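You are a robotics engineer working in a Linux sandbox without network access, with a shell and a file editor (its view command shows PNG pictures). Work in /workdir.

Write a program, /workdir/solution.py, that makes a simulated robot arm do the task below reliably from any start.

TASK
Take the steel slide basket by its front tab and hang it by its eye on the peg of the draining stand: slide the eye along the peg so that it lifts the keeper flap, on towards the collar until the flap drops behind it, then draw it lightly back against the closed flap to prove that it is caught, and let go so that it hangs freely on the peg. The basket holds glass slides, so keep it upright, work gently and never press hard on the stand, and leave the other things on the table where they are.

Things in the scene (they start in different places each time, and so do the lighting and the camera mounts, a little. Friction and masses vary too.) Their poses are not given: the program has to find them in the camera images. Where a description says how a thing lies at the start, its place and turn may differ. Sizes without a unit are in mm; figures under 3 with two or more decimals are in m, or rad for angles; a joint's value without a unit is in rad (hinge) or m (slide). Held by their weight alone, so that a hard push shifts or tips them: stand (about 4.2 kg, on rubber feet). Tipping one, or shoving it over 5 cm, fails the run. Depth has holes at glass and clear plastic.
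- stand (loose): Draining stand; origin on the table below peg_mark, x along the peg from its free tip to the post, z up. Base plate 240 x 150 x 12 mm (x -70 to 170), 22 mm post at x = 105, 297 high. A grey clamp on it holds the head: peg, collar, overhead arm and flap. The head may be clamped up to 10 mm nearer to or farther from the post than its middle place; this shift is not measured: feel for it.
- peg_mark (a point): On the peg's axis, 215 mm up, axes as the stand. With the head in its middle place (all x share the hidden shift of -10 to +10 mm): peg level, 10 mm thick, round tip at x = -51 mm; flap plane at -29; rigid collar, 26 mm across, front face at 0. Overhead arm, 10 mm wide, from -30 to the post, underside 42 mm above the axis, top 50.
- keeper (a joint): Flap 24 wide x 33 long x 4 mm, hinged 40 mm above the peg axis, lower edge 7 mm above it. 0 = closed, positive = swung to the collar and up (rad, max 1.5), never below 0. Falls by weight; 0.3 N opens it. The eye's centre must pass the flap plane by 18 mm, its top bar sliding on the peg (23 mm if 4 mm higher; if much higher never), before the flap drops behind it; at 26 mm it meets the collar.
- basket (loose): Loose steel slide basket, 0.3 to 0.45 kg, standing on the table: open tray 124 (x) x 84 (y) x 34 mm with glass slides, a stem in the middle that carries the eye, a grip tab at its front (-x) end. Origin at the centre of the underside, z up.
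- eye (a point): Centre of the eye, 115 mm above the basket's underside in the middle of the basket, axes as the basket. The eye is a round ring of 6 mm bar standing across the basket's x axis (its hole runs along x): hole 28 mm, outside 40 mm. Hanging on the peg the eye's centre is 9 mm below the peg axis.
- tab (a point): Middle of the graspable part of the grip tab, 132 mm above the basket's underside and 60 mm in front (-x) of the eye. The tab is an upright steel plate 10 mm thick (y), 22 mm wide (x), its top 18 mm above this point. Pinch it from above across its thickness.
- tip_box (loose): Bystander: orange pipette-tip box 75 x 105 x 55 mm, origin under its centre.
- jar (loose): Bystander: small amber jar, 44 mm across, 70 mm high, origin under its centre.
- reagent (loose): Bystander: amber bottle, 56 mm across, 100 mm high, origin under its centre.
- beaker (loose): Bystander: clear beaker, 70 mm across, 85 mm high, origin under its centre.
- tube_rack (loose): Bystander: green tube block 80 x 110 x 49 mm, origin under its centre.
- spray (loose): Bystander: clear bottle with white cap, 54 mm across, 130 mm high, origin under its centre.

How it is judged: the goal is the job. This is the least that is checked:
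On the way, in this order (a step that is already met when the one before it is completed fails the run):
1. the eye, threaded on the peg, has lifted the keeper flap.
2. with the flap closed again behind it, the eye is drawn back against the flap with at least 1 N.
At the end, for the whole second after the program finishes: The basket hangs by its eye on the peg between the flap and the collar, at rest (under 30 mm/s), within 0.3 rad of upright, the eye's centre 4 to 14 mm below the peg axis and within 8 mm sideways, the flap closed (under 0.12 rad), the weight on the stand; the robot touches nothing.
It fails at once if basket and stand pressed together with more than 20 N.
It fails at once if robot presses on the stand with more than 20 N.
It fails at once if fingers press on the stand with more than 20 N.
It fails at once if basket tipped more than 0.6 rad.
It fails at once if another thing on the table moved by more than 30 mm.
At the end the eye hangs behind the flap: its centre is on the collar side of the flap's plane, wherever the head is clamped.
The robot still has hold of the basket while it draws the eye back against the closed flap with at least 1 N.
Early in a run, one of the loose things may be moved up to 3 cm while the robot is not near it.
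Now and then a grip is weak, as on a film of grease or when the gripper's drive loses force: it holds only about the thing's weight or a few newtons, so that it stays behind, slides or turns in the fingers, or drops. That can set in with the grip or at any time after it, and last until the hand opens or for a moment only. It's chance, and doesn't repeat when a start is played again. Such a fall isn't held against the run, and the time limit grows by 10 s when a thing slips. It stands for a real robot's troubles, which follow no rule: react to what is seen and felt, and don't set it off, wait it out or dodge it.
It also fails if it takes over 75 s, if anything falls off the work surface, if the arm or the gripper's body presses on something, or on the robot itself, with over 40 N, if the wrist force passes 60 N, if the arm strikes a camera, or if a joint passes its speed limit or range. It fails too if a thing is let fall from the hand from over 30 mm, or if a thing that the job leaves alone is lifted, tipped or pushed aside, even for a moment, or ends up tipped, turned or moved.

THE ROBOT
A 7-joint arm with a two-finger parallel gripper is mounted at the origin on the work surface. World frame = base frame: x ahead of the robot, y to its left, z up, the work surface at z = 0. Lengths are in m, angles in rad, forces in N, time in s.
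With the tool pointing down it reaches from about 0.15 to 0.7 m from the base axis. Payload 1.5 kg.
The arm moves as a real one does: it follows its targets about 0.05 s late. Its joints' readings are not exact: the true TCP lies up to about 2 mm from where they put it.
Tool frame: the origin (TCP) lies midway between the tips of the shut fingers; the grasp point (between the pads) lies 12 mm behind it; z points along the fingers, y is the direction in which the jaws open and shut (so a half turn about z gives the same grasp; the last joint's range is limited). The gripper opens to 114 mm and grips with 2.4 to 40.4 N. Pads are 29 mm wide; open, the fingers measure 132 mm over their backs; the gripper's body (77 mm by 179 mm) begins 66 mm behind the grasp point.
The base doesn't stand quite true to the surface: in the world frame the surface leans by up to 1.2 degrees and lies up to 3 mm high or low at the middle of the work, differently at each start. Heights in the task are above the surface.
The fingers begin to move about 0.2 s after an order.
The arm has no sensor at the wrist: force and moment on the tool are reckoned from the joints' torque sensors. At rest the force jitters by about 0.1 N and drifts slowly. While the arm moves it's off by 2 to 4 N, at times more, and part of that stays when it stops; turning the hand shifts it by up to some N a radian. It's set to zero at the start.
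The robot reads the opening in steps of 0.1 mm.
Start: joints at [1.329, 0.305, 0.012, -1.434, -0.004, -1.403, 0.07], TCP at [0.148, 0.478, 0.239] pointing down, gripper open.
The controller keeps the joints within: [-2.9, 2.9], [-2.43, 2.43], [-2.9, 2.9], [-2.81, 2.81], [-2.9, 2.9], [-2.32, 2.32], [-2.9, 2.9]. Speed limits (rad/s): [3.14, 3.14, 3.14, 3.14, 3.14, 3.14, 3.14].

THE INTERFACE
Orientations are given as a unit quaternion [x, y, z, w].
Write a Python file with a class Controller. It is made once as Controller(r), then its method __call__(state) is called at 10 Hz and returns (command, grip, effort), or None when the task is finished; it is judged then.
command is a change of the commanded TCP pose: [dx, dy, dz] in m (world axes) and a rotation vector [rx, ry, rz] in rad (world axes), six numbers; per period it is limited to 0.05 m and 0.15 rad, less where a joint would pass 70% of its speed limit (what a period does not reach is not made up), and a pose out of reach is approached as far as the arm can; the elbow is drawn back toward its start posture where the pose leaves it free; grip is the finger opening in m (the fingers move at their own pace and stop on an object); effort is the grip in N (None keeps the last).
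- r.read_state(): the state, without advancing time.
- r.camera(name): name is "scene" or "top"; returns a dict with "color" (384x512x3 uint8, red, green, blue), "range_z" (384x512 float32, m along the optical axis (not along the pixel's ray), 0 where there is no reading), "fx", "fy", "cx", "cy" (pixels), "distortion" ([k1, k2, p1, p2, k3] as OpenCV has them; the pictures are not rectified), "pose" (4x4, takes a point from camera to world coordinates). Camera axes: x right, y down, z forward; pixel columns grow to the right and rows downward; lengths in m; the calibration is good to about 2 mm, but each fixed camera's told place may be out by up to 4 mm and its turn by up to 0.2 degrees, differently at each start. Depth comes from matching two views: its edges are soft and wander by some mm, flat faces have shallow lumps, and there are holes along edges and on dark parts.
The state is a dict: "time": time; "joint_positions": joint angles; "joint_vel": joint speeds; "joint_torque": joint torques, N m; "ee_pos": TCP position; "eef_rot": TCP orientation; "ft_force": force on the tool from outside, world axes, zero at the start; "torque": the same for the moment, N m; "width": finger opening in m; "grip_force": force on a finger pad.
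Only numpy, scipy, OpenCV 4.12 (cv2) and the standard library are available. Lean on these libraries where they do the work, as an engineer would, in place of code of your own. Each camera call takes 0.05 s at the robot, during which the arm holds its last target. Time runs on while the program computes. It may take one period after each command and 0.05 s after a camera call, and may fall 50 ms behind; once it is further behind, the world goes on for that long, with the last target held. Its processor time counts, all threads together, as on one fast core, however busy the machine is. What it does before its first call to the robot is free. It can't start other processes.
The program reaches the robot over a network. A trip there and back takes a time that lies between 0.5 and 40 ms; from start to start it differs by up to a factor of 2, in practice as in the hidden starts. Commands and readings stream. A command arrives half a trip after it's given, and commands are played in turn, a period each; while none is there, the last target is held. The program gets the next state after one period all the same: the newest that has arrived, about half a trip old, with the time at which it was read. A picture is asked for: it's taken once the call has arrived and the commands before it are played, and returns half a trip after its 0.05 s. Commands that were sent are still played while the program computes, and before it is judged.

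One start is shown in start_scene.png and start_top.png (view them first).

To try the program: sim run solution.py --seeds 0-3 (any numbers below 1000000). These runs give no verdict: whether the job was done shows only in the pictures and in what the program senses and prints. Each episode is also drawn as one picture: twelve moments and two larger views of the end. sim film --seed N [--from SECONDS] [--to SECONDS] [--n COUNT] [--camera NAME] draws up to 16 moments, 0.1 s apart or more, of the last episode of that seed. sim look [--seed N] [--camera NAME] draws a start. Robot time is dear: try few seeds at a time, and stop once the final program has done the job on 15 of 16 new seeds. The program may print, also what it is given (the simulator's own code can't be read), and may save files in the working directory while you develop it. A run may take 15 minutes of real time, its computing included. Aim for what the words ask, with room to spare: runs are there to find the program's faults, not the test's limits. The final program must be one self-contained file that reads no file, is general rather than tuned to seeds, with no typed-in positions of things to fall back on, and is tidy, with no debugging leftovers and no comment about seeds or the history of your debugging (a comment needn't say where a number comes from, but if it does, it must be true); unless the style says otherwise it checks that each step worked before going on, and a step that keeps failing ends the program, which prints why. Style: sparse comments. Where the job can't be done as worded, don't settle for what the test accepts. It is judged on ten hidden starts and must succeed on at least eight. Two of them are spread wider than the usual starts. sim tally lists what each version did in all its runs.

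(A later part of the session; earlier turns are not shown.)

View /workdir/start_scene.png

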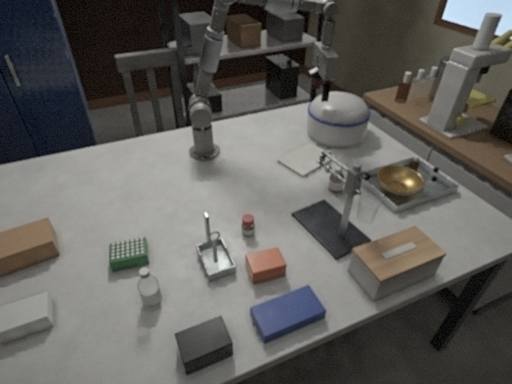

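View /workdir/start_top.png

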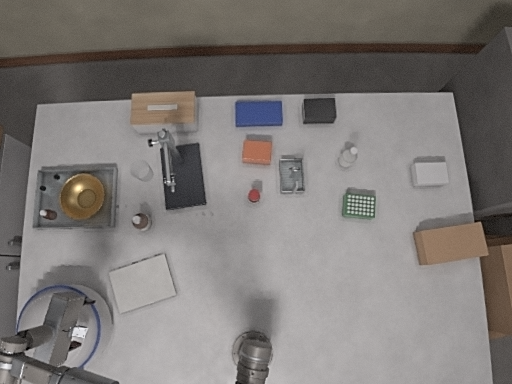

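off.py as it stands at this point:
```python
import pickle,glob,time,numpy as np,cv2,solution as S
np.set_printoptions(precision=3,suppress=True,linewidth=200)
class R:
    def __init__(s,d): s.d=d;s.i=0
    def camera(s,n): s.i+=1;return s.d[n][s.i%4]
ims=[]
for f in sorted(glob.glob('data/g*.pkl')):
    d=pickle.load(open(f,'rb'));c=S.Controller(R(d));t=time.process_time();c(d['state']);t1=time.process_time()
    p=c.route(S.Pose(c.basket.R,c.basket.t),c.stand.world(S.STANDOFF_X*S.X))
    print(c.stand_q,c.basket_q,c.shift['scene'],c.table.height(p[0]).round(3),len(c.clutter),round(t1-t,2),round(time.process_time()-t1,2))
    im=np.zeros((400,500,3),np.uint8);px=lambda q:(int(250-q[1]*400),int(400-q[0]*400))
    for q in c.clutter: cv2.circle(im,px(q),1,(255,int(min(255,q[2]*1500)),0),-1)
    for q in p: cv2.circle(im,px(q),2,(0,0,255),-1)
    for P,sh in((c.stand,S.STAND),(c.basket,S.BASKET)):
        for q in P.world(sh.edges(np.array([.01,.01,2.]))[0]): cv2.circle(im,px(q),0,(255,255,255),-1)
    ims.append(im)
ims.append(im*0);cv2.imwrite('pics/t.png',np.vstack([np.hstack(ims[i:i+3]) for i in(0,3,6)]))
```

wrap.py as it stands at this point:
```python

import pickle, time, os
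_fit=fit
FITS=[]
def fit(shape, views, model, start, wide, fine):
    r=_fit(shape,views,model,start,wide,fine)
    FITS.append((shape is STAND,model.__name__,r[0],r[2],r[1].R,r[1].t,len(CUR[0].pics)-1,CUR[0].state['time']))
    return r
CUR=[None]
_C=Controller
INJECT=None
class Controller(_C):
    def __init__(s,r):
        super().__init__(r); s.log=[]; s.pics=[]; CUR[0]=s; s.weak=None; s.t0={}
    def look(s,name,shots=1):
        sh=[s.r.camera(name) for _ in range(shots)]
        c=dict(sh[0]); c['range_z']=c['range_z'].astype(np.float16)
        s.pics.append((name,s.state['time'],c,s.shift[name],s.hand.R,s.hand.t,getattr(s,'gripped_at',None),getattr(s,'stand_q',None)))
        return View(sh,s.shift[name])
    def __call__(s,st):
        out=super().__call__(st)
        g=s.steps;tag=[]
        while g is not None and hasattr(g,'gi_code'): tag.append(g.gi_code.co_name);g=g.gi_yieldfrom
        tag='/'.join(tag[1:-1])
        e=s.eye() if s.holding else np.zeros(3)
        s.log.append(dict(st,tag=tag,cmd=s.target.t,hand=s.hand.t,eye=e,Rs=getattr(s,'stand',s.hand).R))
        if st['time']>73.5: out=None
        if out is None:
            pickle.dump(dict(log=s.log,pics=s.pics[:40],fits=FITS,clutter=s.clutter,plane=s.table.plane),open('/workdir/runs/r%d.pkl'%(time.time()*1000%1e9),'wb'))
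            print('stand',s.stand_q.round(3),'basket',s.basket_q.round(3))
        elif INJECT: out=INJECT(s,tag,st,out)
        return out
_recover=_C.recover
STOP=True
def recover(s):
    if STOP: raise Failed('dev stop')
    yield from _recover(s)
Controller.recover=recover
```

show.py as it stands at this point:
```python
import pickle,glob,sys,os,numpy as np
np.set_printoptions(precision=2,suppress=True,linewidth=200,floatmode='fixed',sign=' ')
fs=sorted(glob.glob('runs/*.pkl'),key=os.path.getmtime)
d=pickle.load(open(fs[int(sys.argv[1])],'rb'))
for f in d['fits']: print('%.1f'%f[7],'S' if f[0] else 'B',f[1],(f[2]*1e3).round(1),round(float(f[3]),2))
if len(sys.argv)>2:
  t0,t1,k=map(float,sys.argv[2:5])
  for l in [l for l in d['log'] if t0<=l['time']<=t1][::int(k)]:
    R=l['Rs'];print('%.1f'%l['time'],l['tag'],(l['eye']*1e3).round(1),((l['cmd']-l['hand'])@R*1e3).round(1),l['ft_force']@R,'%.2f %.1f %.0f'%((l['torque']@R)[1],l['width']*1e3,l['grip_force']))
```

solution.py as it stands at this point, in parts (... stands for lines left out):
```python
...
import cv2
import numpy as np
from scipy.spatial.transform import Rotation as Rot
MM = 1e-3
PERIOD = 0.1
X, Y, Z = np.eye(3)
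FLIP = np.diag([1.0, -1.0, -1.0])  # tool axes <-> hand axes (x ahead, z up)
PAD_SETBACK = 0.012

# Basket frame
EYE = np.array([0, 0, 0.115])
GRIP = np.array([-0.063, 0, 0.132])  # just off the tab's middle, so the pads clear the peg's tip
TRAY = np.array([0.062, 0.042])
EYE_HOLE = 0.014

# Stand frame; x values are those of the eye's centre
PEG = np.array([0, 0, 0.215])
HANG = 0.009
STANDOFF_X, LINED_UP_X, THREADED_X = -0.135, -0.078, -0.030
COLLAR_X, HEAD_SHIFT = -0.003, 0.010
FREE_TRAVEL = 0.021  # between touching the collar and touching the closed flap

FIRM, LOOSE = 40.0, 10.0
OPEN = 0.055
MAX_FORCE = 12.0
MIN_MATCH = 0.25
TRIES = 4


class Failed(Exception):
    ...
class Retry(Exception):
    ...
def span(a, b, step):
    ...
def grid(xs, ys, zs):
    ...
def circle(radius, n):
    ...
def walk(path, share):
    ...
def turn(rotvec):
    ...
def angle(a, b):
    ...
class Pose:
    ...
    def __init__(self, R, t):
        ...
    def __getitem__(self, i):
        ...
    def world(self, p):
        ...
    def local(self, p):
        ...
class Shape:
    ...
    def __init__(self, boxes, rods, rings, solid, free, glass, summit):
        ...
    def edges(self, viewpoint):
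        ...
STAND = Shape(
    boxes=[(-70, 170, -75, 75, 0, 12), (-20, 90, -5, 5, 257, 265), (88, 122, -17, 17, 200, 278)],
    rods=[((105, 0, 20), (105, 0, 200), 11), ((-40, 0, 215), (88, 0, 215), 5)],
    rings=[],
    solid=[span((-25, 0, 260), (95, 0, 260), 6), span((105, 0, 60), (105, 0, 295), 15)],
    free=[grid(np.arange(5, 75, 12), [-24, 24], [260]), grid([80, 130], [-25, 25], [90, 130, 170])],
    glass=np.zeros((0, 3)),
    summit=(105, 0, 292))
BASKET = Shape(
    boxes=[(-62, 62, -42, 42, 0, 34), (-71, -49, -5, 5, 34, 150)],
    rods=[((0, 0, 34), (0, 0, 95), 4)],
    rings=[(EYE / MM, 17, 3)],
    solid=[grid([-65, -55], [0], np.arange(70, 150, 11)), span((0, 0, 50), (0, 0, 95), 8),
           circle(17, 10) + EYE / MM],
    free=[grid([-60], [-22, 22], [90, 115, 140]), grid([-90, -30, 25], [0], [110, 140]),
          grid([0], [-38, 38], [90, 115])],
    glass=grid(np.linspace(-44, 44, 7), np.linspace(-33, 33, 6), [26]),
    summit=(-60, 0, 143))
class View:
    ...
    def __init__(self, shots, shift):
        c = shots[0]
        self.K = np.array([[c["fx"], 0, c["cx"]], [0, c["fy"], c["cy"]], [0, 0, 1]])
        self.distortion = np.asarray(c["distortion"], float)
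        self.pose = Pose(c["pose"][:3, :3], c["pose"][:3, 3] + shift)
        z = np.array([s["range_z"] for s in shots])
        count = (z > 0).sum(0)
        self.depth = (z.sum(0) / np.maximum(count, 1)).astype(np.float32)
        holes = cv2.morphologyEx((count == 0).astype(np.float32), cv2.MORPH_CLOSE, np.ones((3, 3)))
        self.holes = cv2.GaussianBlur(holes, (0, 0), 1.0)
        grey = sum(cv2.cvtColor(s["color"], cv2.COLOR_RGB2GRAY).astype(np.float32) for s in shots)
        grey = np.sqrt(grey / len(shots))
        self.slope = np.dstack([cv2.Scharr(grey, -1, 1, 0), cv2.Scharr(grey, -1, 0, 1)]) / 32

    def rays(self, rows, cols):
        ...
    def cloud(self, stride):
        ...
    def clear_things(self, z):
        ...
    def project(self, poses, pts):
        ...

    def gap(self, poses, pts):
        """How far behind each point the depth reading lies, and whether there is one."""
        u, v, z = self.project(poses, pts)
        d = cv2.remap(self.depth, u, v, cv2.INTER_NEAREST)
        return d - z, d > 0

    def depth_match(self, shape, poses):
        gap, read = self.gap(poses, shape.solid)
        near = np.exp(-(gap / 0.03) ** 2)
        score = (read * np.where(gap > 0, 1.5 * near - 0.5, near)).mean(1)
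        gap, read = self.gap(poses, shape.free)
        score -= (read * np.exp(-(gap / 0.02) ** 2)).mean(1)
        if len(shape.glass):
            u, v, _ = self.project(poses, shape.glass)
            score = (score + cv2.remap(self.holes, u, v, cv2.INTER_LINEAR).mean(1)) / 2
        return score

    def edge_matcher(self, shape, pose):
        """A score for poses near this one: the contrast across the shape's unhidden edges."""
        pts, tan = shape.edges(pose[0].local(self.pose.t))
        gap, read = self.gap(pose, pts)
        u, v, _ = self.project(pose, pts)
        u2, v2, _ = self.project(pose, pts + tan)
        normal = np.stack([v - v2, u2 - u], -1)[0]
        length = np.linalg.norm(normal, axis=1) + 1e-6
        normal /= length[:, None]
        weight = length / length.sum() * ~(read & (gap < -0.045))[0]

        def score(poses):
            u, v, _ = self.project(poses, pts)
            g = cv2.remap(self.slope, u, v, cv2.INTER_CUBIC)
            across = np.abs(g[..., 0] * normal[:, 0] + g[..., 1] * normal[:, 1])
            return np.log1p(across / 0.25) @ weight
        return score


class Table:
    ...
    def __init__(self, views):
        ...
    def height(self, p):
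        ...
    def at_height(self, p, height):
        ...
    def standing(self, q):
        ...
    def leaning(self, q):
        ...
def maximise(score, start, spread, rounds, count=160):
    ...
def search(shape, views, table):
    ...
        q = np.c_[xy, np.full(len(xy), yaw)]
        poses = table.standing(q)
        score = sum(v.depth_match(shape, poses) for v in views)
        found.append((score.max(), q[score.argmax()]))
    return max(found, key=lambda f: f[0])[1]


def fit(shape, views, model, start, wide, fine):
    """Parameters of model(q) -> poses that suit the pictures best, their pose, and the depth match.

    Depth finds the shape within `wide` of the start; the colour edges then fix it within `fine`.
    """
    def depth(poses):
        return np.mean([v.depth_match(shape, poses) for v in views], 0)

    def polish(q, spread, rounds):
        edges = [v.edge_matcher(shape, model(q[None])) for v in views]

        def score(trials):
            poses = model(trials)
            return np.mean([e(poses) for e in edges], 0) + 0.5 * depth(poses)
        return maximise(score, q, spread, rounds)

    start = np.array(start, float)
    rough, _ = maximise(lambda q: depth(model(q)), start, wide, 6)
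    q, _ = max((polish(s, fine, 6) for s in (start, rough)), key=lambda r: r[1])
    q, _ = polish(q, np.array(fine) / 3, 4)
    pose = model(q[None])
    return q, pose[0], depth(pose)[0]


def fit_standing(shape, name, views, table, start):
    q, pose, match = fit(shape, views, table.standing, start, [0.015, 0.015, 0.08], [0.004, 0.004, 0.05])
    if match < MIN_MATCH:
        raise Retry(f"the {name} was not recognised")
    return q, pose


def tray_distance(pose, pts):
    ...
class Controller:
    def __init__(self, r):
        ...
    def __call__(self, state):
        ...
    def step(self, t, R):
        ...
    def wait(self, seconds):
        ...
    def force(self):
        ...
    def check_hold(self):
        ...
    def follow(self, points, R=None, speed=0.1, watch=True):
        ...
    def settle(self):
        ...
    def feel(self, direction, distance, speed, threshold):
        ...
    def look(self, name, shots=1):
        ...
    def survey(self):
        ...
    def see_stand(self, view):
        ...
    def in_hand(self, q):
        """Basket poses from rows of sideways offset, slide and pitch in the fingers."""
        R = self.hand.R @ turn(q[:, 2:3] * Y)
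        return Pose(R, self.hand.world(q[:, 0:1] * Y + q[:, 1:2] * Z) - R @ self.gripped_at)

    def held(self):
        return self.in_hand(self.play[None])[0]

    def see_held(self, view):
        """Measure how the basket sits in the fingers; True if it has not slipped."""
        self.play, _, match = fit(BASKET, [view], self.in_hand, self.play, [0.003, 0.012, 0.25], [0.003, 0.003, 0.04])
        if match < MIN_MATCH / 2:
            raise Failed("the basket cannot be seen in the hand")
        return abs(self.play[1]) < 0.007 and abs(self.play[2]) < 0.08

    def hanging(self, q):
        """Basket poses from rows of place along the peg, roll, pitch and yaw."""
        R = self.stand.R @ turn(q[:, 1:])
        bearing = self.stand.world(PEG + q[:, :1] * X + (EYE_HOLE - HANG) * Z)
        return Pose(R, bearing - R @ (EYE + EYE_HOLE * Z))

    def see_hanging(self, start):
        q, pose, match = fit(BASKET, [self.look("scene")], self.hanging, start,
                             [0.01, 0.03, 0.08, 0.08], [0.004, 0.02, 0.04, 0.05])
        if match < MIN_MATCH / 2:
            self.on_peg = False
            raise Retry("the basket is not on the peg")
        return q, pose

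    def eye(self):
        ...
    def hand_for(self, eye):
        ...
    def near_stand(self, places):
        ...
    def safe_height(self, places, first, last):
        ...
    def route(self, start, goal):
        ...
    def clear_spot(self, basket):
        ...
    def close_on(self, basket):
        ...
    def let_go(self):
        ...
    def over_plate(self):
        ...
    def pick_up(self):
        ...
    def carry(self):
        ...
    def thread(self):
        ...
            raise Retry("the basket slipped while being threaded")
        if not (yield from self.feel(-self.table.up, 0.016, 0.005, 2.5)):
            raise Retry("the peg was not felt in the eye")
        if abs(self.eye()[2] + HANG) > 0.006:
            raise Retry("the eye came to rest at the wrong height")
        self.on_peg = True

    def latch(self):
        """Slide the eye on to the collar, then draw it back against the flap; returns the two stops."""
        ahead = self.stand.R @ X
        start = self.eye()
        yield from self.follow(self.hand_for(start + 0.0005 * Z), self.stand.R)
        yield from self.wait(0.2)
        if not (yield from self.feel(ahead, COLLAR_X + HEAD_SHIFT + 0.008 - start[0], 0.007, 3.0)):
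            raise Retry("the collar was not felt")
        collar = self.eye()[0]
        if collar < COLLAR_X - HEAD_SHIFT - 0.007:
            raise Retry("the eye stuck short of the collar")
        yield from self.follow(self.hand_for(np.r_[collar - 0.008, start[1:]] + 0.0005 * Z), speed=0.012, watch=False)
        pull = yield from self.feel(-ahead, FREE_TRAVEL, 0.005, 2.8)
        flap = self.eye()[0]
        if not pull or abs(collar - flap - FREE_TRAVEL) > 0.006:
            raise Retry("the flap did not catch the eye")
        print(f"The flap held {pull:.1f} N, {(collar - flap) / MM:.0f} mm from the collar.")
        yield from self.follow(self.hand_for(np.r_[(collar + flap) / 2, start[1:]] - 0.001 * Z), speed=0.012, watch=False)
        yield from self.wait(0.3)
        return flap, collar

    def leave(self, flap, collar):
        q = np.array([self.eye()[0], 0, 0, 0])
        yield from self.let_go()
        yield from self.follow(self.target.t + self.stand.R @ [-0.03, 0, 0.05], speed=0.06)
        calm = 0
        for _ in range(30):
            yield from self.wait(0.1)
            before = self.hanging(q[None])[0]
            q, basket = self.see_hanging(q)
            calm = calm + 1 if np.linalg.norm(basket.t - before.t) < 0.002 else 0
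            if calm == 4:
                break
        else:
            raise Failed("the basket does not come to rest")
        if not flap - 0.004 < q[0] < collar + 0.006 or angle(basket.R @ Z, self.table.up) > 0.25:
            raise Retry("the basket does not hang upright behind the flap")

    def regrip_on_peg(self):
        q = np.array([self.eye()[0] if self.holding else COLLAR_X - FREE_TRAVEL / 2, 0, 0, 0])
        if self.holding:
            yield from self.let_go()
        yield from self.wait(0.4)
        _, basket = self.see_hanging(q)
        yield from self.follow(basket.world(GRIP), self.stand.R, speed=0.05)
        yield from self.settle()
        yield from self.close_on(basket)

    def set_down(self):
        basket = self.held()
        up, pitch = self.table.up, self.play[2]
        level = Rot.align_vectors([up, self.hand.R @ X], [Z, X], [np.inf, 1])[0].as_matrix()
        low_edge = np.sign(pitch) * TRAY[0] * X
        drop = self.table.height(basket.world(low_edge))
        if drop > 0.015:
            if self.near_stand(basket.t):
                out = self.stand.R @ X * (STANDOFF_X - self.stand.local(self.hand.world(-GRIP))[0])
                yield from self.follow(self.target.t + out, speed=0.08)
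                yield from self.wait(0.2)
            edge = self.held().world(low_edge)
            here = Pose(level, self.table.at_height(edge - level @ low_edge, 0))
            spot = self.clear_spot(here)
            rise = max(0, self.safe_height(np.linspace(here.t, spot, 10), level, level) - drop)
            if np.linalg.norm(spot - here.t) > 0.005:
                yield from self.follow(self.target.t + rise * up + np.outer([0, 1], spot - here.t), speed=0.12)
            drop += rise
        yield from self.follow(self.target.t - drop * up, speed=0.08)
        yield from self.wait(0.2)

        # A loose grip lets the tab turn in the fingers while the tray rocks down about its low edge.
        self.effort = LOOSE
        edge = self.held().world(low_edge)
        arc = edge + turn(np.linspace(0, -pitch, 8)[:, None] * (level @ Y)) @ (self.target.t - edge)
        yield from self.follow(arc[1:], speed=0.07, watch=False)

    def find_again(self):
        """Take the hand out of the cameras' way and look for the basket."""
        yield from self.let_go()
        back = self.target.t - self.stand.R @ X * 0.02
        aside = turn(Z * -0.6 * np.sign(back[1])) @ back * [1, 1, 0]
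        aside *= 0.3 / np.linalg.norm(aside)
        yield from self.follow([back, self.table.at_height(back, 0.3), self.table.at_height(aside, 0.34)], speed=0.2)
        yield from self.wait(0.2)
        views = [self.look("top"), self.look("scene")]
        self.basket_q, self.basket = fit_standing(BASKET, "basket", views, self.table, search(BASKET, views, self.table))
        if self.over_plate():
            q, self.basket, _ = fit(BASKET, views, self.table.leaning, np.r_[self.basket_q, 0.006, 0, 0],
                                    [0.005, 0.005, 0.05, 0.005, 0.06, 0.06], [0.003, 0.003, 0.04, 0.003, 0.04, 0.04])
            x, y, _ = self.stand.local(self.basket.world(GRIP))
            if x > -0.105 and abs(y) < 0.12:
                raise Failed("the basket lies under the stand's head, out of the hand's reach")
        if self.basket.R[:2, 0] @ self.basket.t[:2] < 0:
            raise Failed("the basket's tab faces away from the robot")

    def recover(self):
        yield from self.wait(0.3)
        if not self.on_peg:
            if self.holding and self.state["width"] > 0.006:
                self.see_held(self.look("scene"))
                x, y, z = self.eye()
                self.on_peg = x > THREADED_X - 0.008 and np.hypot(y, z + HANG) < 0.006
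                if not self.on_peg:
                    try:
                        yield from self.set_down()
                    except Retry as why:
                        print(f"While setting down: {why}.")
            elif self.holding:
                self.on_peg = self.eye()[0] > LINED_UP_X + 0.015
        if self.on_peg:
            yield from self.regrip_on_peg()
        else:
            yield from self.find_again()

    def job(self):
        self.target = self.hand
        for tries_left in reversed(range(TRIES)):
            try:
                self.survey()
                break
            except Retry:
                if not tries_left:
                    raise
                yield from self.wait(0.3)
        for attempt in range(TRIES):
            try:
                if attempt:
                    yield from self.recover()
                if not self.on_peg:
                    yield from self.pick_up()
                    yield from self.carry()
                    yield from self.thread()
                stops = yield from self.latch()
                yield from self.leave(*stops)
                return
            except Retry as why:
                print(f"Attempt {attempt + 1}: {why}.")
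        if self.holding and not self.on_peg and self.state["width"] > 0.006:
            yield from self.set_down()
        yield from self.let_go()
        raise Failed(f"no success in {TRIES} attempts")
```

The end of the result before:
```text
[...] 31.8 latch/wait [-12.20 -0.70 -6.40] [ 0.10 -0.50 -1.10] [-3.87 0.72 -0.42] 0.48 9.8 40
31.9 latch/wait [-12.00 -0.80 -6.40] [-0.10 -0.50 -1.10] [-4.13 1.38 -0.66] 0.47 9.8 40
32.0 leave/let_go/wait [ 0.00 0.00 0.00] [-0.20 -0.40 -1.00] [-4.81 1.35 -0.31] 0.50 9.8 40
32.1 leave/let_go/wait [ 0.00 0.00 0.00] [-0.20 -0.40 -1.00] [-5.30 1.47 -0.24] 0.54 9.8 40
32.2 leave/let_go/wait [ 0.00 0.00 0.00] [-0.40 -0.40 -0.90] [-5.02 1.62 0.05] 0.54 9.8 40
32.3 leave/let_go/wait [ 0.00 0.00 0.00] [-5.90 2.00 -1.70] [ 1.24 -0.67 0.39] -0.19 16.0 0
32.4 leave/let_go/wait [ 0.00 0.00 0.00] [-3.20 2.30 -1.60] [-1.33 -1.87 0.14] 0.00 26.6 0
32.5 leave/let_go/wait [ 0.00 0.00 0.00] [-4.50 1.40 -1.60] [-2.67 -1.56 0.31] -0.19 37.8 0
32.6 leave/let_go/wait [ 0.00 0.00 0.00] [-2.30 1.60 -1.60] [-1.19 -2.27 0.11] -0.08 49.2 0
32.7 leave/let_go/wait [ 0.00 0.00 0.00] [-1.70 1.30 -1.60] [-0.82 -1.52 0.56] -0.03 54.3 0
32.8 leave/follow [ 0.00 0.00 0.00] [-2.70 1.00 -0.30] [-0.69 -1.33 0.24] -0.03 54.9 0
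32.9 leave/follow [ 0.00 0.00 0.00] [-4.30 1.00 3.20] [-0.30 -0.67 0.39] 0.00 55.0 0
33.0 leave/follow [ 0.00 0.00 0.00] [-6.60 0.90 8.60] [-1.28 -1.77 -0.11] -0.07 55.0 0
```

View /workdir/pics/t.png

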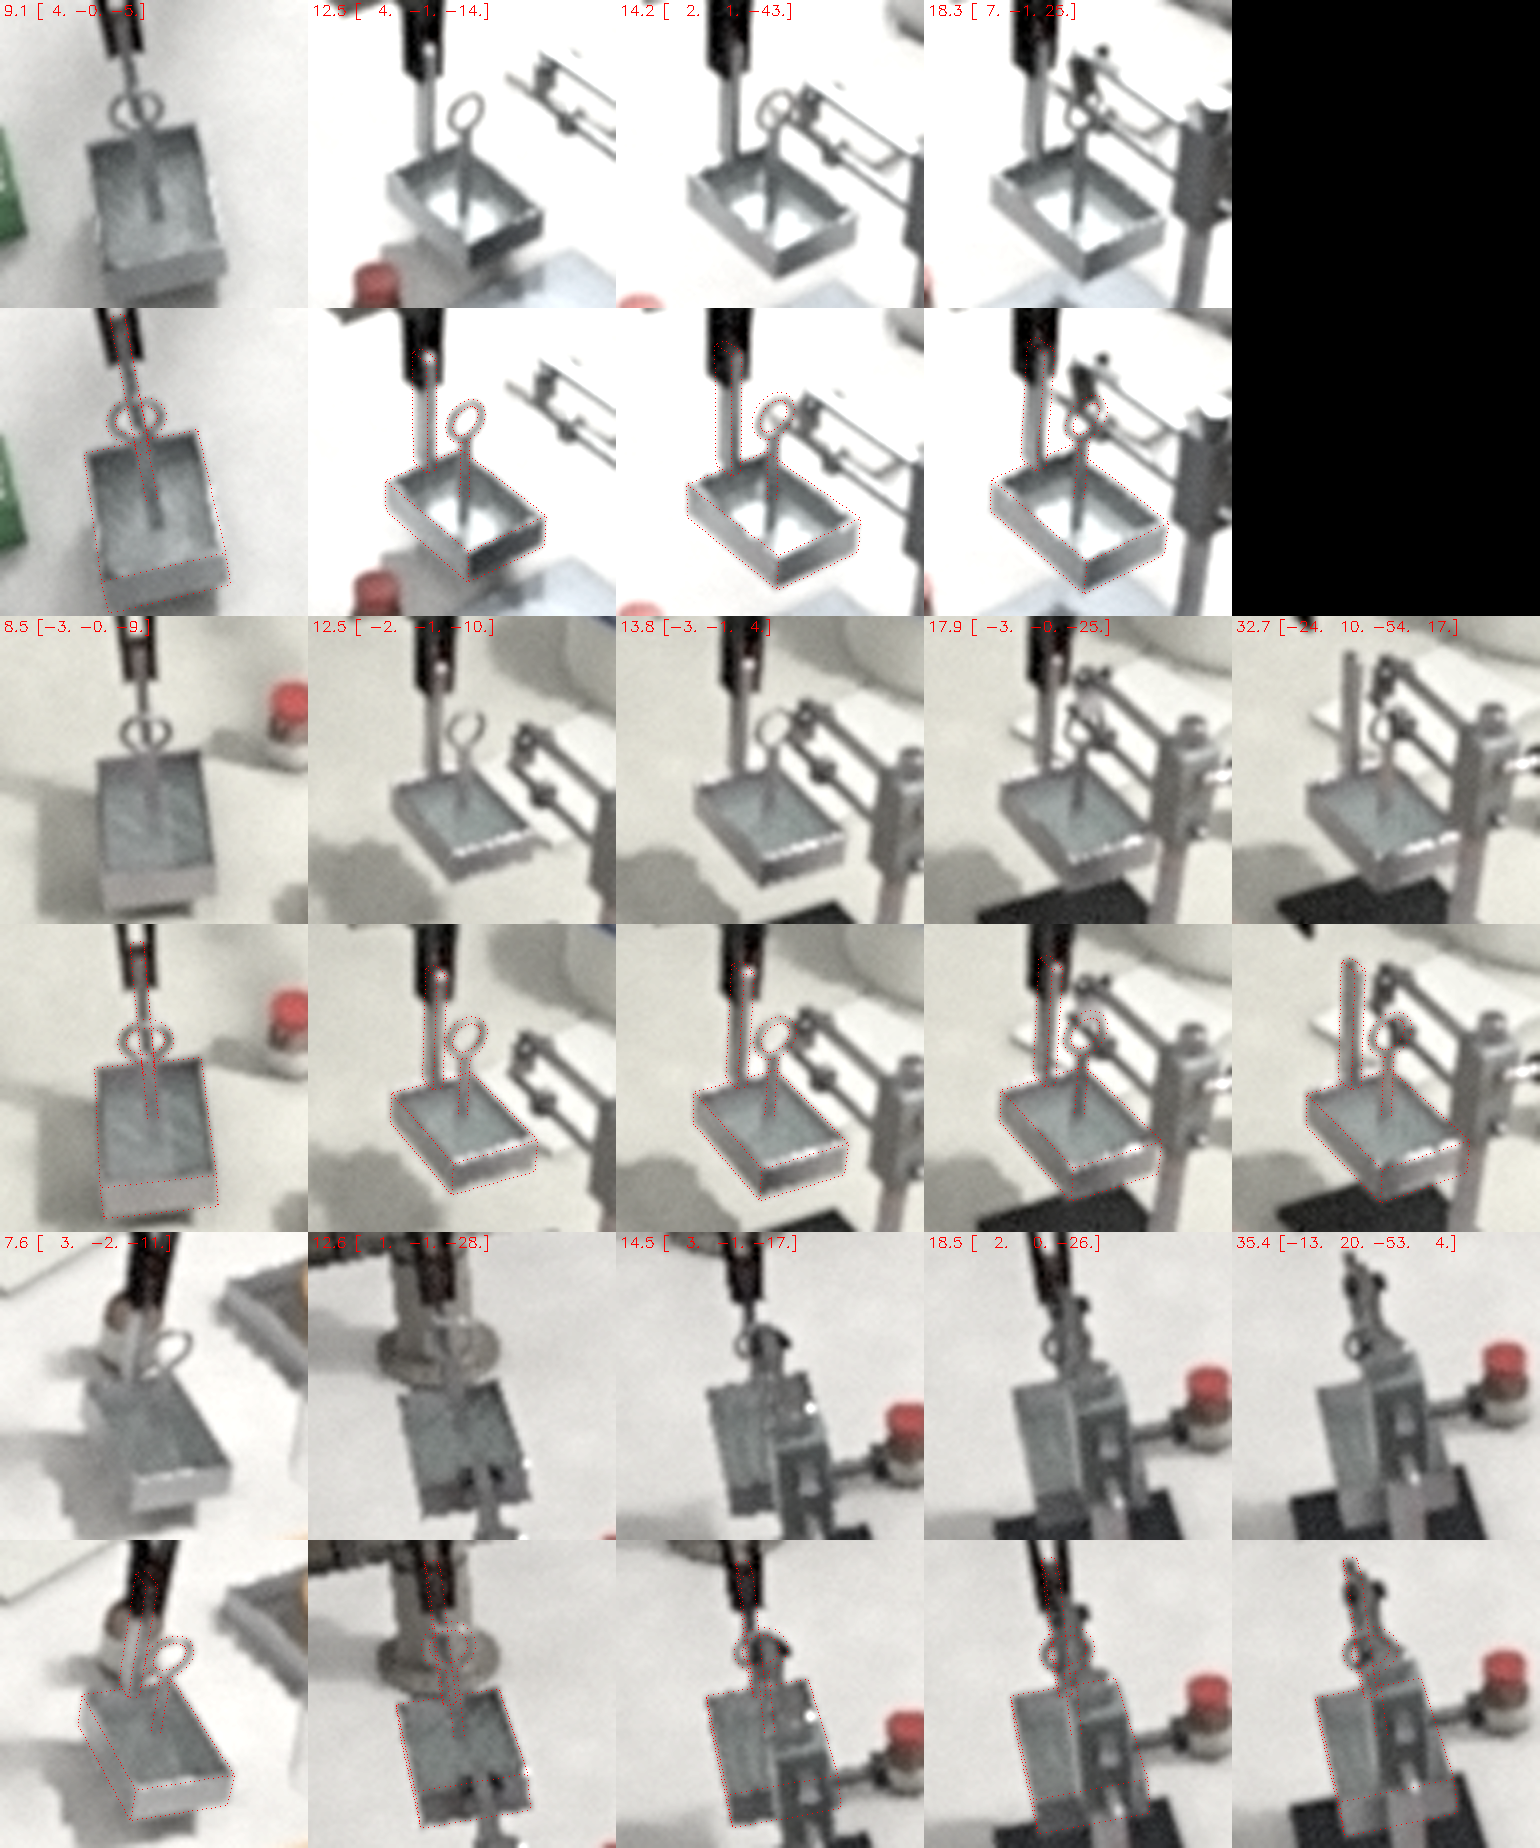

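```bash
cd /workdir; python3 - <<'E'
s=open('solution.py').read()
def rep(a,b):
    global s
    assert s.count(a)==1,(s.count(a),a)
    s=s.replace(a,b)
def between(a,b,new):
    global s
    i=s.index(a);j=s.index(b,i);s=s[:i]+new+s[j:]
rep('''        holes = cv2.morphologyEx(''','''        self.nearest = cv2.erode(np.where(count, self.depth, np.float32(9)), np.ones((3, 3)))
        holes = cv2.morphologyEx(''')
between("    def depth_match(","    def edge_matcher(",'''    def hidden(self, poses, pts):
        u, v, z = self.project(poses, pts)
        return cv2.remap(self.nearest, u, v, cv2.INTER_NEAREST) < z - 0.065

    def depth_match(self, shape, poses, if_hidden=0.0):
        gap, read = self.gap(poses, shape.solid)
        near = np.exp(-(gap / 0.03) ** 2)
        score = (read * np.where(gap > 0, 1.5 * near - 0.5, near + (1 - near) * if_hidden)).mean(1)
        gap, read = self.gap(poses, shape.free)
        score -= (read * np.exp(-(gap / 0.02) ** 2)).mean(1)
        if len(shape.glass):
            u, v, _ = self.project(poses, shape.glass)
            holes = cv2.remap(self.holes, u, v, cv2.INTER_LINEAR)
            score = (score + np.maximum(holes, self.hidden(poses, shape.glass) * if_hidden).mean(1)) / 2
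        return score

''')
rep('''        gap, read = self.gap(pose, pts)
        u, v, _ = self.project(pose, pts)''','''        u, v, _ = self.project(pose, pts)''')
rep("weight = length / length.sum() * ~(read & (gap < -0.045))[0]","weight = length / length.sum() * ~self.hidden(pose, pts)[0]")
rep("return np.log1p(across / 0.25) @ weight","return (np.log1p(across / 0.25) - 1) @ weight")
between("def fit(shape","def fit_standing(",'''def fit(shape, views, model, start, wide, fine, doubt=lambda q: 0):
    """Parameters of model(q) -> poses that suit the pictures best, their pose, and the depth match.

    Depth finds the shape within `wide` of the start; the colour edges then fix it within `fine`.
    """
    def depth(poses, if_hidden=0.6):
        return np.mean([v.depth_match(shape, poses, if_hidden) for v in views], 0)

    def polish(q, spread, rounds):
        edges = [v.edge_matcher(shape, model(q[None])) for v in views]

        def score(trials):
            poses = model(trials)
            return np.mean([e(poses) for e in edges], 0) + depth(poses) - doubt(trials)
        return maximise(score, q, spread, rounds)

    start = np.array(start, float)
    rough, _ = maximise(lambda q: depth(model(q)) - doubt(q) / 2, start, wide, 6, 240)
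    options = [polish(polish(q, fine, 6)[0], np.array(fine) / 3, 4) for q in (start, rough)]
    q, _ = max(options, key=lambda option: option[1])
    pose = model(q[None])
    return q, pose[0], depth(pose, 0)[0]


''')
between("    def see_held(","    def hanging(",'''    def see_held(self, view):
        """Measure how the basket sits in the fingers; True if it has not slipped."""
        def doubt(q):
            side, slide, pitch = (q - self.play).T
            return 0.01 * (side / 0.002) ** 2 + 0.15 * (1 - np.exp(-(slide / 0.006) ** 2 - (pitch / 0.025) ** 2))

        self.play, _, match = fit(BASKET, [view], self.in_hand, self.play,
                                  [0.001, 0.012, 0.25], [0.002, 0.004, 0.04], doubt)
        if match < MIN_MATCH / 2:
            raise Failed("the basket cannot be seen in the hand")
        return abs(self.play[1]) < 0.007 and abs(self.play[2]) < 0.08

''')
between("    def latch(","    def leave(",'''    def latch(self):
        """Slide the eye on to the collar, then draw it back against the flap; returns the two stops."""
        ahead = self.stand.R @ X
        x, y, z = self.eye() + UNLOAD * Z

        def slide_to(x):
            yield from self.follow(self.hand_for([x, y, z]), self.stand.R, speed=0.012, watch=False)

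        yield from slide_to(x)
        yield from self.wait(0.5)
        if not (yield from self.feel(ahead, COLLAR_X + HEAD_SHIFT + 0.008 - x, 0.007, 3.0)):
            raise Retry("the collar was not felt")
        collar = self.eye()[0]
        yield from slide_to(collar - 0.008)
        if collar < COLLAR_X - HEAD_SHIFT - 0.007:
            raise Retry("the eye stuck short of the collar")
        yield from self.wait(0.2)
        pull = yield from self.feel(-ahead, FREE_TRAVEL - 0.001, 0.005, 2.8)
        flap = self.eye()[0]
        yield from slide_to((collar + flap) / 2)
        if not pull or abs(collar - flap - FREE_TRAVEL) > 0.006:
            raise Retry("the flap did not catch the eye")
        print(f"The flap held {pull:.1f} N, {(collar - flap) / MM:.0f} mm from the collar.")
        yield from self.wait(0.4)
        yield from self.feel(-self.table.up, 0.004, 0.004, 1.5)
        return flap, collar

''')
rep("FREE_TRAVEL = 0.021  # between touching the collar and touching the closed flap\n","FREE_TRAVEL = 0.021  # between touching the collar and touching the closed flap\nUNLOAD = 0.0013  # lift that takes the hand's push off the peg\n")
rep("basket.t - before.t) < 0.002","basket.t - before.t) < 0.003")
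between("    def set_down(","        # A loose grip",'''    def withdraw(self):
        if self.near_stand(self.held().t):
            x = self.stand.local(self.hand.world(-GRIP))[0]
            yield from self.follow(self.target.t + self.stand.R @ X * min(0, STANDOFF_X - x), speed=0.06)
            yield from self.wait(0.2)

    def set_down(self):
        up, pitch = self.table.up, self.play[2]
        level = Rot.align_vectors([up, self.hand.R @ X], [Z, X], [np.inf, 1])[0].as_matrix()
        low_edge = np.copysign(TRAY[0], pitch) * X
        edge = self.held().world(low_edge)
        drop = self.table.height(edge)
        if drop > 0.015:
            here = Pose(level, self.table.at_height(edge - level @ low_edge, 0))
            spot = self.clear_spot(here)
            rise = max(0, self.safe_height(np.linspace(here.t, spot, 10), level, level) - drop)
            yield from self.follow(self.target.t + rise * up + np.outer([0, 1], spot - here.t), speed=0.12)
            yield from self.follow(self.target.t - (drop + rise - 0.015) * up, speed=0.08)
            yield from self.wait(0.2)
        if drop > 0.004:
            yield from self.feel(-up, min(drop, 0.015) + 0.008, 0.012, 2.0)

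''')
between("    def recover(","    def job(",'''    def recover(self):
        """Get back to a firm hold, or to a basket that stands free."""
        yield from self.wait(0.3)
        if self.holding and not self.on_peg:
            if self.state["width"] < 0.006:
                self.on_peg = self.eye()[0] > LINED_UP_X + 0.015
            else:
                self.see_held(self.look("scene", 2))
                x, y, z = self.eye()
                self.on_peg = x > THREADED_X - 0.008 and np.hypot(y, z + HANG) < 0.006
                if not self.on_peg:
                    try:
                        yield from self.withdraw()
                        if self.see_held(self.look("scene", 2)):
                            return
                        yield from self.set_down()
                    except Retry as why:
                        print(f"While setting down: {why}.")
        if self.on_peg:
            yield from self.regrip_on_peg()
        else:
            yield from self.find_again()

''')
rep('''                if not self.on_peg:
                    yield from self.pick_up()
''','''                if not self.holding:
                    yield from self.pick_up()
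                if not self.on_peg:
''')
rep('''self.state["width"] > 0.006:
            yield from self.set_down()
        yield from self.let_go()''','''self.state["width"] > 0.006:
            yield from self.withdraw()
            yield from self.set_down()
        yield from self.let_go()''')
rep("x > -0.105 and","x > -0.11 and")
open('solution.py','w').write(s)
w=open('wrap.py').read().replace("def fit(shape, views, model, start, wide, fine):","def fit(shape, views, model, *a):").replace("model,start,wide,fine)","model,*a)")
open('wrap.py','w').write(w)
E
cat > re_fit.py <<'E'
import pickle,glob,sys,os,numpy as np,solution as S
np.set_printoptions(precision=1,suppress=True,linewidth=200)
fs=sorted(glob.glob('runs/*.pkl'),key=os.path.getmtime)
for i in sys.argv[1:]:
    d=pickle.load(open(fs[int(i)],'rb'));c=S.Controller(None);c.play=np.zeros(3);print('run',i)
    T=S.Table.__new__(S.Table);T.plane=d['plane'];T.R=S.Rot.align_vectors([[-T.plane[0],-T.plane[1],1]],[S.Z])[0].as_matrix();T.up=T.R@S.Z;c.table=T
    g0=None
    for f in d['fits']:
        if f[6]>=len(d['pics']) or f[7]==0: continue
        n,t,cam,sh,R,tt,ga,sq=d['pics'][f[6]];v=S.View([dict(cam,range_z=cam['range_z'].astype(np.float32))],sh)
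        c.hand=S.Pose(R,tt);c.gripped_at=ga;c.stand=T.standing(sq[None])[0];c.stand_q=sq;c.look=lambda *a:v
        if ga is not None and (g0 is None or (ga!=g0).any()): c.play=np.zeros(3);g0=ga
        try:
          if f[0]: c.see_stand(v);print(' S',t,f[2]*1e3,c.stand_q*1e3)
          if f[1]=='in_hand': ok=c.see_held(v);print(' H %.1f'%t,f[2]*1e3,c.play*1e3,ok,c.eye()*1e3,v.depth_match(S.BASKET,c.in_hand(c.play[None]))[0].round(2))
          if f[1]=='hanging': print(' G %.1f'%t,f[2]*1e3,c.see_hanging(np.array([-.015,0,0,0]))[0]*1e3)
        except Exception as e: print(repr(e))
E
python3 re_fit.py 0 1 2; OMP_NUM_THREADS=1 python3 off.py
```

```text
run 0
 S 5.6833 [558.8 124.7 178.1] [559.  125.6 163. ]
 H 9.1 [ 3.7 -0.  -4.9] [ 3.6  0.  -1.8] True [ -34.7 -383.3  -74.1] 0.7
 S 12.5167 [559.  124.7 175.8] [558.9 124.6 178.9]
 H 12.5 [  3.9  -0.6 -13.8] [ 3.8 -1.1 -1.7] True [-136.9    0.6  -69.3] 0.68
 H 14.2 [  1.6   0.7 -42.7] [ 4.3 -1.3 -4.6] True [-78.7   0.6  -2.8] 0.65
 H 18.3 [ 7.4 -1.2 25. ] [ 6.6 -1.9  0.6] True [-31.    5.3  -7.5] 0.71
run 1
 S 5.2167 [525.  167.2  12.4] [525.1 167.2  12.4]
 H 8.5 [-2.8 -0.  -9.3] [-3.3  0.4 -2.9] True [  77.6 -322.   -73.8] 0.67
 S 12.5083 [525.1 166.2  26.6] [525.1 166.3  31.4]
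 H 12.5 [ -2.4  -1.2 -10.3] [-2.3 -1.  -4.8] True [-135.6    0.9  -11.4] 0.63
 H 13.8 [-2.7 -0.7  4. ] [-3.2 -0.6 -5. ] True [-78.4  -1.5  -1.2] 0.55
 H 17.9 [ -2.9  -0.2 -25.4] [-2.9 -0.8 -4.7] True [-29.7  -1.3  -1.6] 0.7
 G 32.0 [-26.   11.9 -63.4  -0.3] [-26.   14.1 -61.4  -0.1]
 G 32.2 [-24.3  10.2 -60.1  15.9] [-24.3  11.8 -58.7  14.7]
 G 32.3 [-23.7   6.7 -57.1  17.7] [-24.1   9.9 -57.6  18.9]
 G 32.5 [-23.9  12.8 -52.6  13.5] [-24.1  12.9 -53.9  12.4]
 G 32.7 [-23.6  10.  -53.6  16.8] [-29.6  15.4 -99.2 -12.6]
run 2
 S 4.5667 [ 578.9 -122.7 -165.9] [ 578.9 -122.7 -164.9]
 H 7.6 [  2.6  -1.6 -10.7] [ 2.8 -1.3 -3.4] True [-27.9 410.4 -74.4] 0.71
 S 12.55 [ 578.4 -122.5 -165.9] [ 578.2 -122.3 -171.4]
 H 12.6 [  1.   -1.4 -28.2] [ 0.8 -1.8 -3.6] True [-134.5   -0.    80.7] 0.62
 H 14.5 [  3.   -0.8 -16.7] [ 2.  -1.7 -4.9] True [-75.7   0.3  -2.8] 0.43
 H 18.5 [  1.8   0.1 -26. ] [ 2.1 -2.2 -5.6] True [-29.9  -1.1  -3.4] 0.31
 G 33.9 [-13.4  20.7 -50.2   1. ] [-12.4  25.4 -42.1  14.4]
 G 34.0 [-13.8  19.3 -56.8   3.3] [ -8.2  20.6 -10.5   1.7]
 G 34.2 [-12.7  21.3 -51.8  -5.7] [-12.9  21.4 -58.6  -5.5]
 G 34.4 [-12.8  19.1 -53.6  -5.7] [-13.   20.6 -59.8  -7.3]
 G 34.5 [-14.3  20.5 -85.8   2.6] [ -7.7  21.2 -33.3   9.9]
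 G 34.7 [-14.5  21.9 -64.   17.4] [-14.5  21.7 -64.1  18.2]
 G 34.9 [-14.4  21.  -70.4  -0.8] [-12.6  25.1 -43.9  13.7]
 G 35.1 [-12.8  18.7 -56.8  -2.3] [ -7.8  20.5 -19.7   7.1]
 G 35.2 [-14.3  17.7 -66.2  -4.4] [-10.4  18.7 -53.    4.4]
 G 35.4 [-12.9  19.6 -52.5   4.1] [-13.3  21.4 -53.1  14.1]
[ 0.614 -0.196 -0.2  ] [ 0.647  0.212 -0.098] [0.003 0.001 0.   ] 0.03 3298 2.83 0.06
[ 0.592 -0.15  -0.159] [ 0.619  0.287 -0.212] [ 0.003 -0.     0.   ] 0.142 3284 3.06 0.07
[0.524 0.168 0.025] [ 0.627 -0.15  -0.264] [ 0.    -0.001 -0.   ] 0.089 3459 3.49 0.07
[0.559 0.125 0.173] [ 0.6   -0.245 -0.15 ] [-0.004  0.005  0.   ] 0.03 3373 3.11 0.07
[ 0.602  0.277 -0.184] [ 0.567 -0.251 -0.39 ] [-0.001 -0.001 -0.   ] 0.18 3192 3.17 0.07
[ 0.531  0.243 -0.091] [ 0.596 -0.24  -0.287] [-0. -0.  0.] 0.03 3232 4.11 0.06
[ 0.484  0.195 -0.136] [ 0.537 -0.205  0.287] [-0.004 -0.001  0.   ] 0.122 3293 3.59 0.07
[ 0.494 -0.148 -0.042] [0.566 0.254 0.01 ] [-0.004  0.001 -0.   ] 0.124 3574 3.2 0.08
```

```bash
cd /workdir; python3 - <<'E'
s=open('solution.py').read()
def rep(a,b):
    global s
    assert s.count(a)==1,(s.count(a),a)
    s=s.replace(a,b)
rep('''        q, pose, match = fit(BASKET, [self.look("scene")], self.hanging, start,
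                             [0.01, 0.03, 0.08, 0.08], [0.004, 0.02, 0.04, 0.05])''','''        q, pose, match = fit(BASKET, [self.look("scene")], self.hanging, start,
                             [0.01, 0.03, 0.08, 0.08], [0.004, 0.02, 0.04, 0.05],
                             lambda q: 0.1 * (1 - np.exp(-((q[:, 2] - HANGING_PITCH) / 0.04) ** 2)))''')
rep("EYE_HOLE = 0.014\n","EYE_HOLE = 0.014\nHANGING_PITCH = -0.055\n")
rep("q = np.array([self.eye()[0], 0, 0, 0])","q = np.array([self.eye()[0], 0, HANGING_PITCH, 0])")
rep("FREE_TRAVEL / 2, 0, 0, 0])","FREE_TRAVEL / 2, 0, HANGING_PITCH, 0])")
open('solution.py','w').write(s)
E
sed -i 's/\[-.015,0,0,0\]/[-.015,0,-.055,0]/' re_fit.py; python3 re_fit.py 1 2 | grep G; mkdir -p old; mv runs/* old/; cat solution.py wrap.py > dev.py; sim run dev.py --seeds 4-7; for i in 0 1 2 3; do python3 show.py $i | tail -n +7; echo; done
```

```text
 G 32.0 [-26.   11.9 -63.4  -0.3] [-25.8  13.2 -58.7  -0.2]
 G 32.2 [-24.3  10.2 -60.1  15.9] [-24.3  12.5 -57.5  14.5]
 G 32.3 [-23.7   6.7 -57.1  17.7] [-23.9   9.  -56.4  21.3]
 G 32.5 [-23.9  12.8 -52.6  13.5] [-24.1  14.2 -52.8  13.1]
 G 32.7 [-23.6  10.  -53.6  16.8] [-24.6  14.3 -55.9   6.9]
 G 33.9 [-13.4  20.7 -50.2   1. ] [-13.8  21.8 -52.7  11.9]
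 G 34.0 [-13.8  19.3 -56.8   3.3] [-13.8  20.8 -56.9  -3.5]
 G 34.2 [-12.7  21.3 -51.8  -5.7] [-13.3  11.6 -55.7  -8.8]
 G 34.4 [-12.8  19.1 -53.6  -5.7] [-12.6  19.3 -55.1  -5.6]
 G 34.5 [-14.3  20.5 -85.8   2.6] [ -8.3  16.6 -45.8   8.3]
 G 34.7 [-14.5  21.9 -64.   17.4] [-13.6  22.  -57.   19.8]
 G 34.9 [-14.4  21.  -70.4  -0.8] [-14.1  29.4 -52.9  10.9]
 G 35.1 [-12.8  18.7 -56.8  -2.3] [-13.2  20.9 -52.8  14.4]
 G 35.2 [-14.3  17.7 -66.2  -4.4] [-10.5  17.9 -54.5   3.9]
 G 35.4 [-12.9  19.6 -52.5   4.1] [-13.   21.  -55.6  14. ]
seed 4: ran (17.02 s, 0.72 s of it while the program computed)
  peaks (forces smoothed over 0.04 s; joint_speed as a share of its limit): {'wrist_N': 25.22, 'joint_speed': 0.3}
  printed:
    Attempt 1: the hand met something on its way.
    Stopped: dev stop.
    stand [ 0.601  0.278 -0.191] basket [ 0.56  -0.236 -0.388]
seed 5: ran (38.35 s, 0.67 s of it while the program computed)
  peaks (forces smoothed over 0.04 s; joint_speed as a share of its limit): {'wrist_N': 9.17, 'joint_speed': 0.31}
  printed:
    The flap held 5.3 N, 21 mm from the collar.
    Done: the basket hangs on the peg behind the flap.
    stand [ 0.531  0.241 -0.096] basket [ 0.615 -0.255 -0.276]
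seed 6: ran (8.66 s, 0.63 s of it while the program computed)
  peaks (forces smoothed over 0.04 s; joint_speed as a share of its limit): {'wrist_N': 4.62, 'joint_speed': 0.24}
  printed:
    Attempt 1: the basket slipped on lifting.
    Stopped: dev stop.
    stand [ 0.495 -0.15  -0.033] basket [0.567 0.254 0.003]
seed 7: ran (37.34 s, 0.77 s of it while the program computed)
  peaks (forces smoothed over 0.04 s; joint_speed as a share of its limit): {'wrist_N': 8.42, 'joint_speed': 0.37}
  printed:
    The flap held 4.1 N, 21 mm from the collar.
    Done: the basket hangs on the peg behind the flap.
    stand [ 0.507  0.204 -0.138] basket [ 0.537 -0.205  0.296]
seed 4 drawn, picture: /workdir/pics/film_17_4.png
seed 5 drawn, picture: /workdir/pics/film_17_5.png
seed 6 drawn, picture: /workdir/pics/film_17_6.png
seed 7 drawn, picture: /workdir/pics/film_17_7.png
4 run
4.2 S standing [ 494.90 -149.80  -32.60] 0.62
4.2 B standing [ 567.40  254.10    2.90] 0.65
7.3 B in_hand [   1.40    9.30  362.10] 0.53

5.7 S standing [ 602.70  275.80 -180.30] 0.79
5.7 B standing [ 559.90 -236.00 -387.80] 0.74
9.1 B in_hand [-2.70  1.20 -5.10] 0.69
14.6 S standing [ 600.80  278.40 -190.70] 0.76
14.6 B in_hand [-1.30  3.40 -4.30] 0.65

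5.8 S standing [ 505.40  200.90 -118.50] 0.73
5.8 B standing [ 537.20 -204.80  296.20] 0.7
8.9 B in_hand [-2.10  0.40  1.10] 0.73
13.9 S standing [ 507.20  203.70 -138.00] 0.73
13.9 B in_hand [-0.30 -0.30 -2.60] 0.64
15.4 B in_hand [-0.40 -0.60 -3.50] 0.65
19.4 B in_hand [-0.50 -1.20 -2.40] 0.67
35.5 B hanging [-16.80   1.90 -47.90  15.20] 0.66
35.7 B hanging [-16.30   1.30 -54.20   7.20] 0.61
35.8 B hanging [-17.80  -1.80 -62.80 -13.90] 0.63
36.0 B hanging [-14.70  -4.10 -53.10  11.90] 0.61

5.8 S standing [531.40 242.60 -93.80] 0.66
5.8 B standing [ 615.40 -254.70 -275.70] 0.74
9.2 B in_hand [-3.50  0.90 -1.00] 0.73
13.3 S standing [530.70 241.00 -96.40] 0.63
13.3 B in_hand [-3.00  3.10 -0.10] 0.64
14.9 B in_hand [-3.00  3.30 -2.20] 0.59
19.0 B in_hand [-3.10  2.70 -3.00] 0.68
36.3 B hanging [ -3.20   8.70 -47.30  -7.70] 0.69
36.5 B hanging [ -2.20   9.20 -55.20   3.30] 0.74
36.7 B hanging [ -3.00   0.90 -58.00  -8.40] 0.71
36.8 B hanging [ -2.90  12.90 -53.40   0.20] 0.72
37.0 B hanging [ -3.10  14.70 -55.10  10.90] 0.72
```

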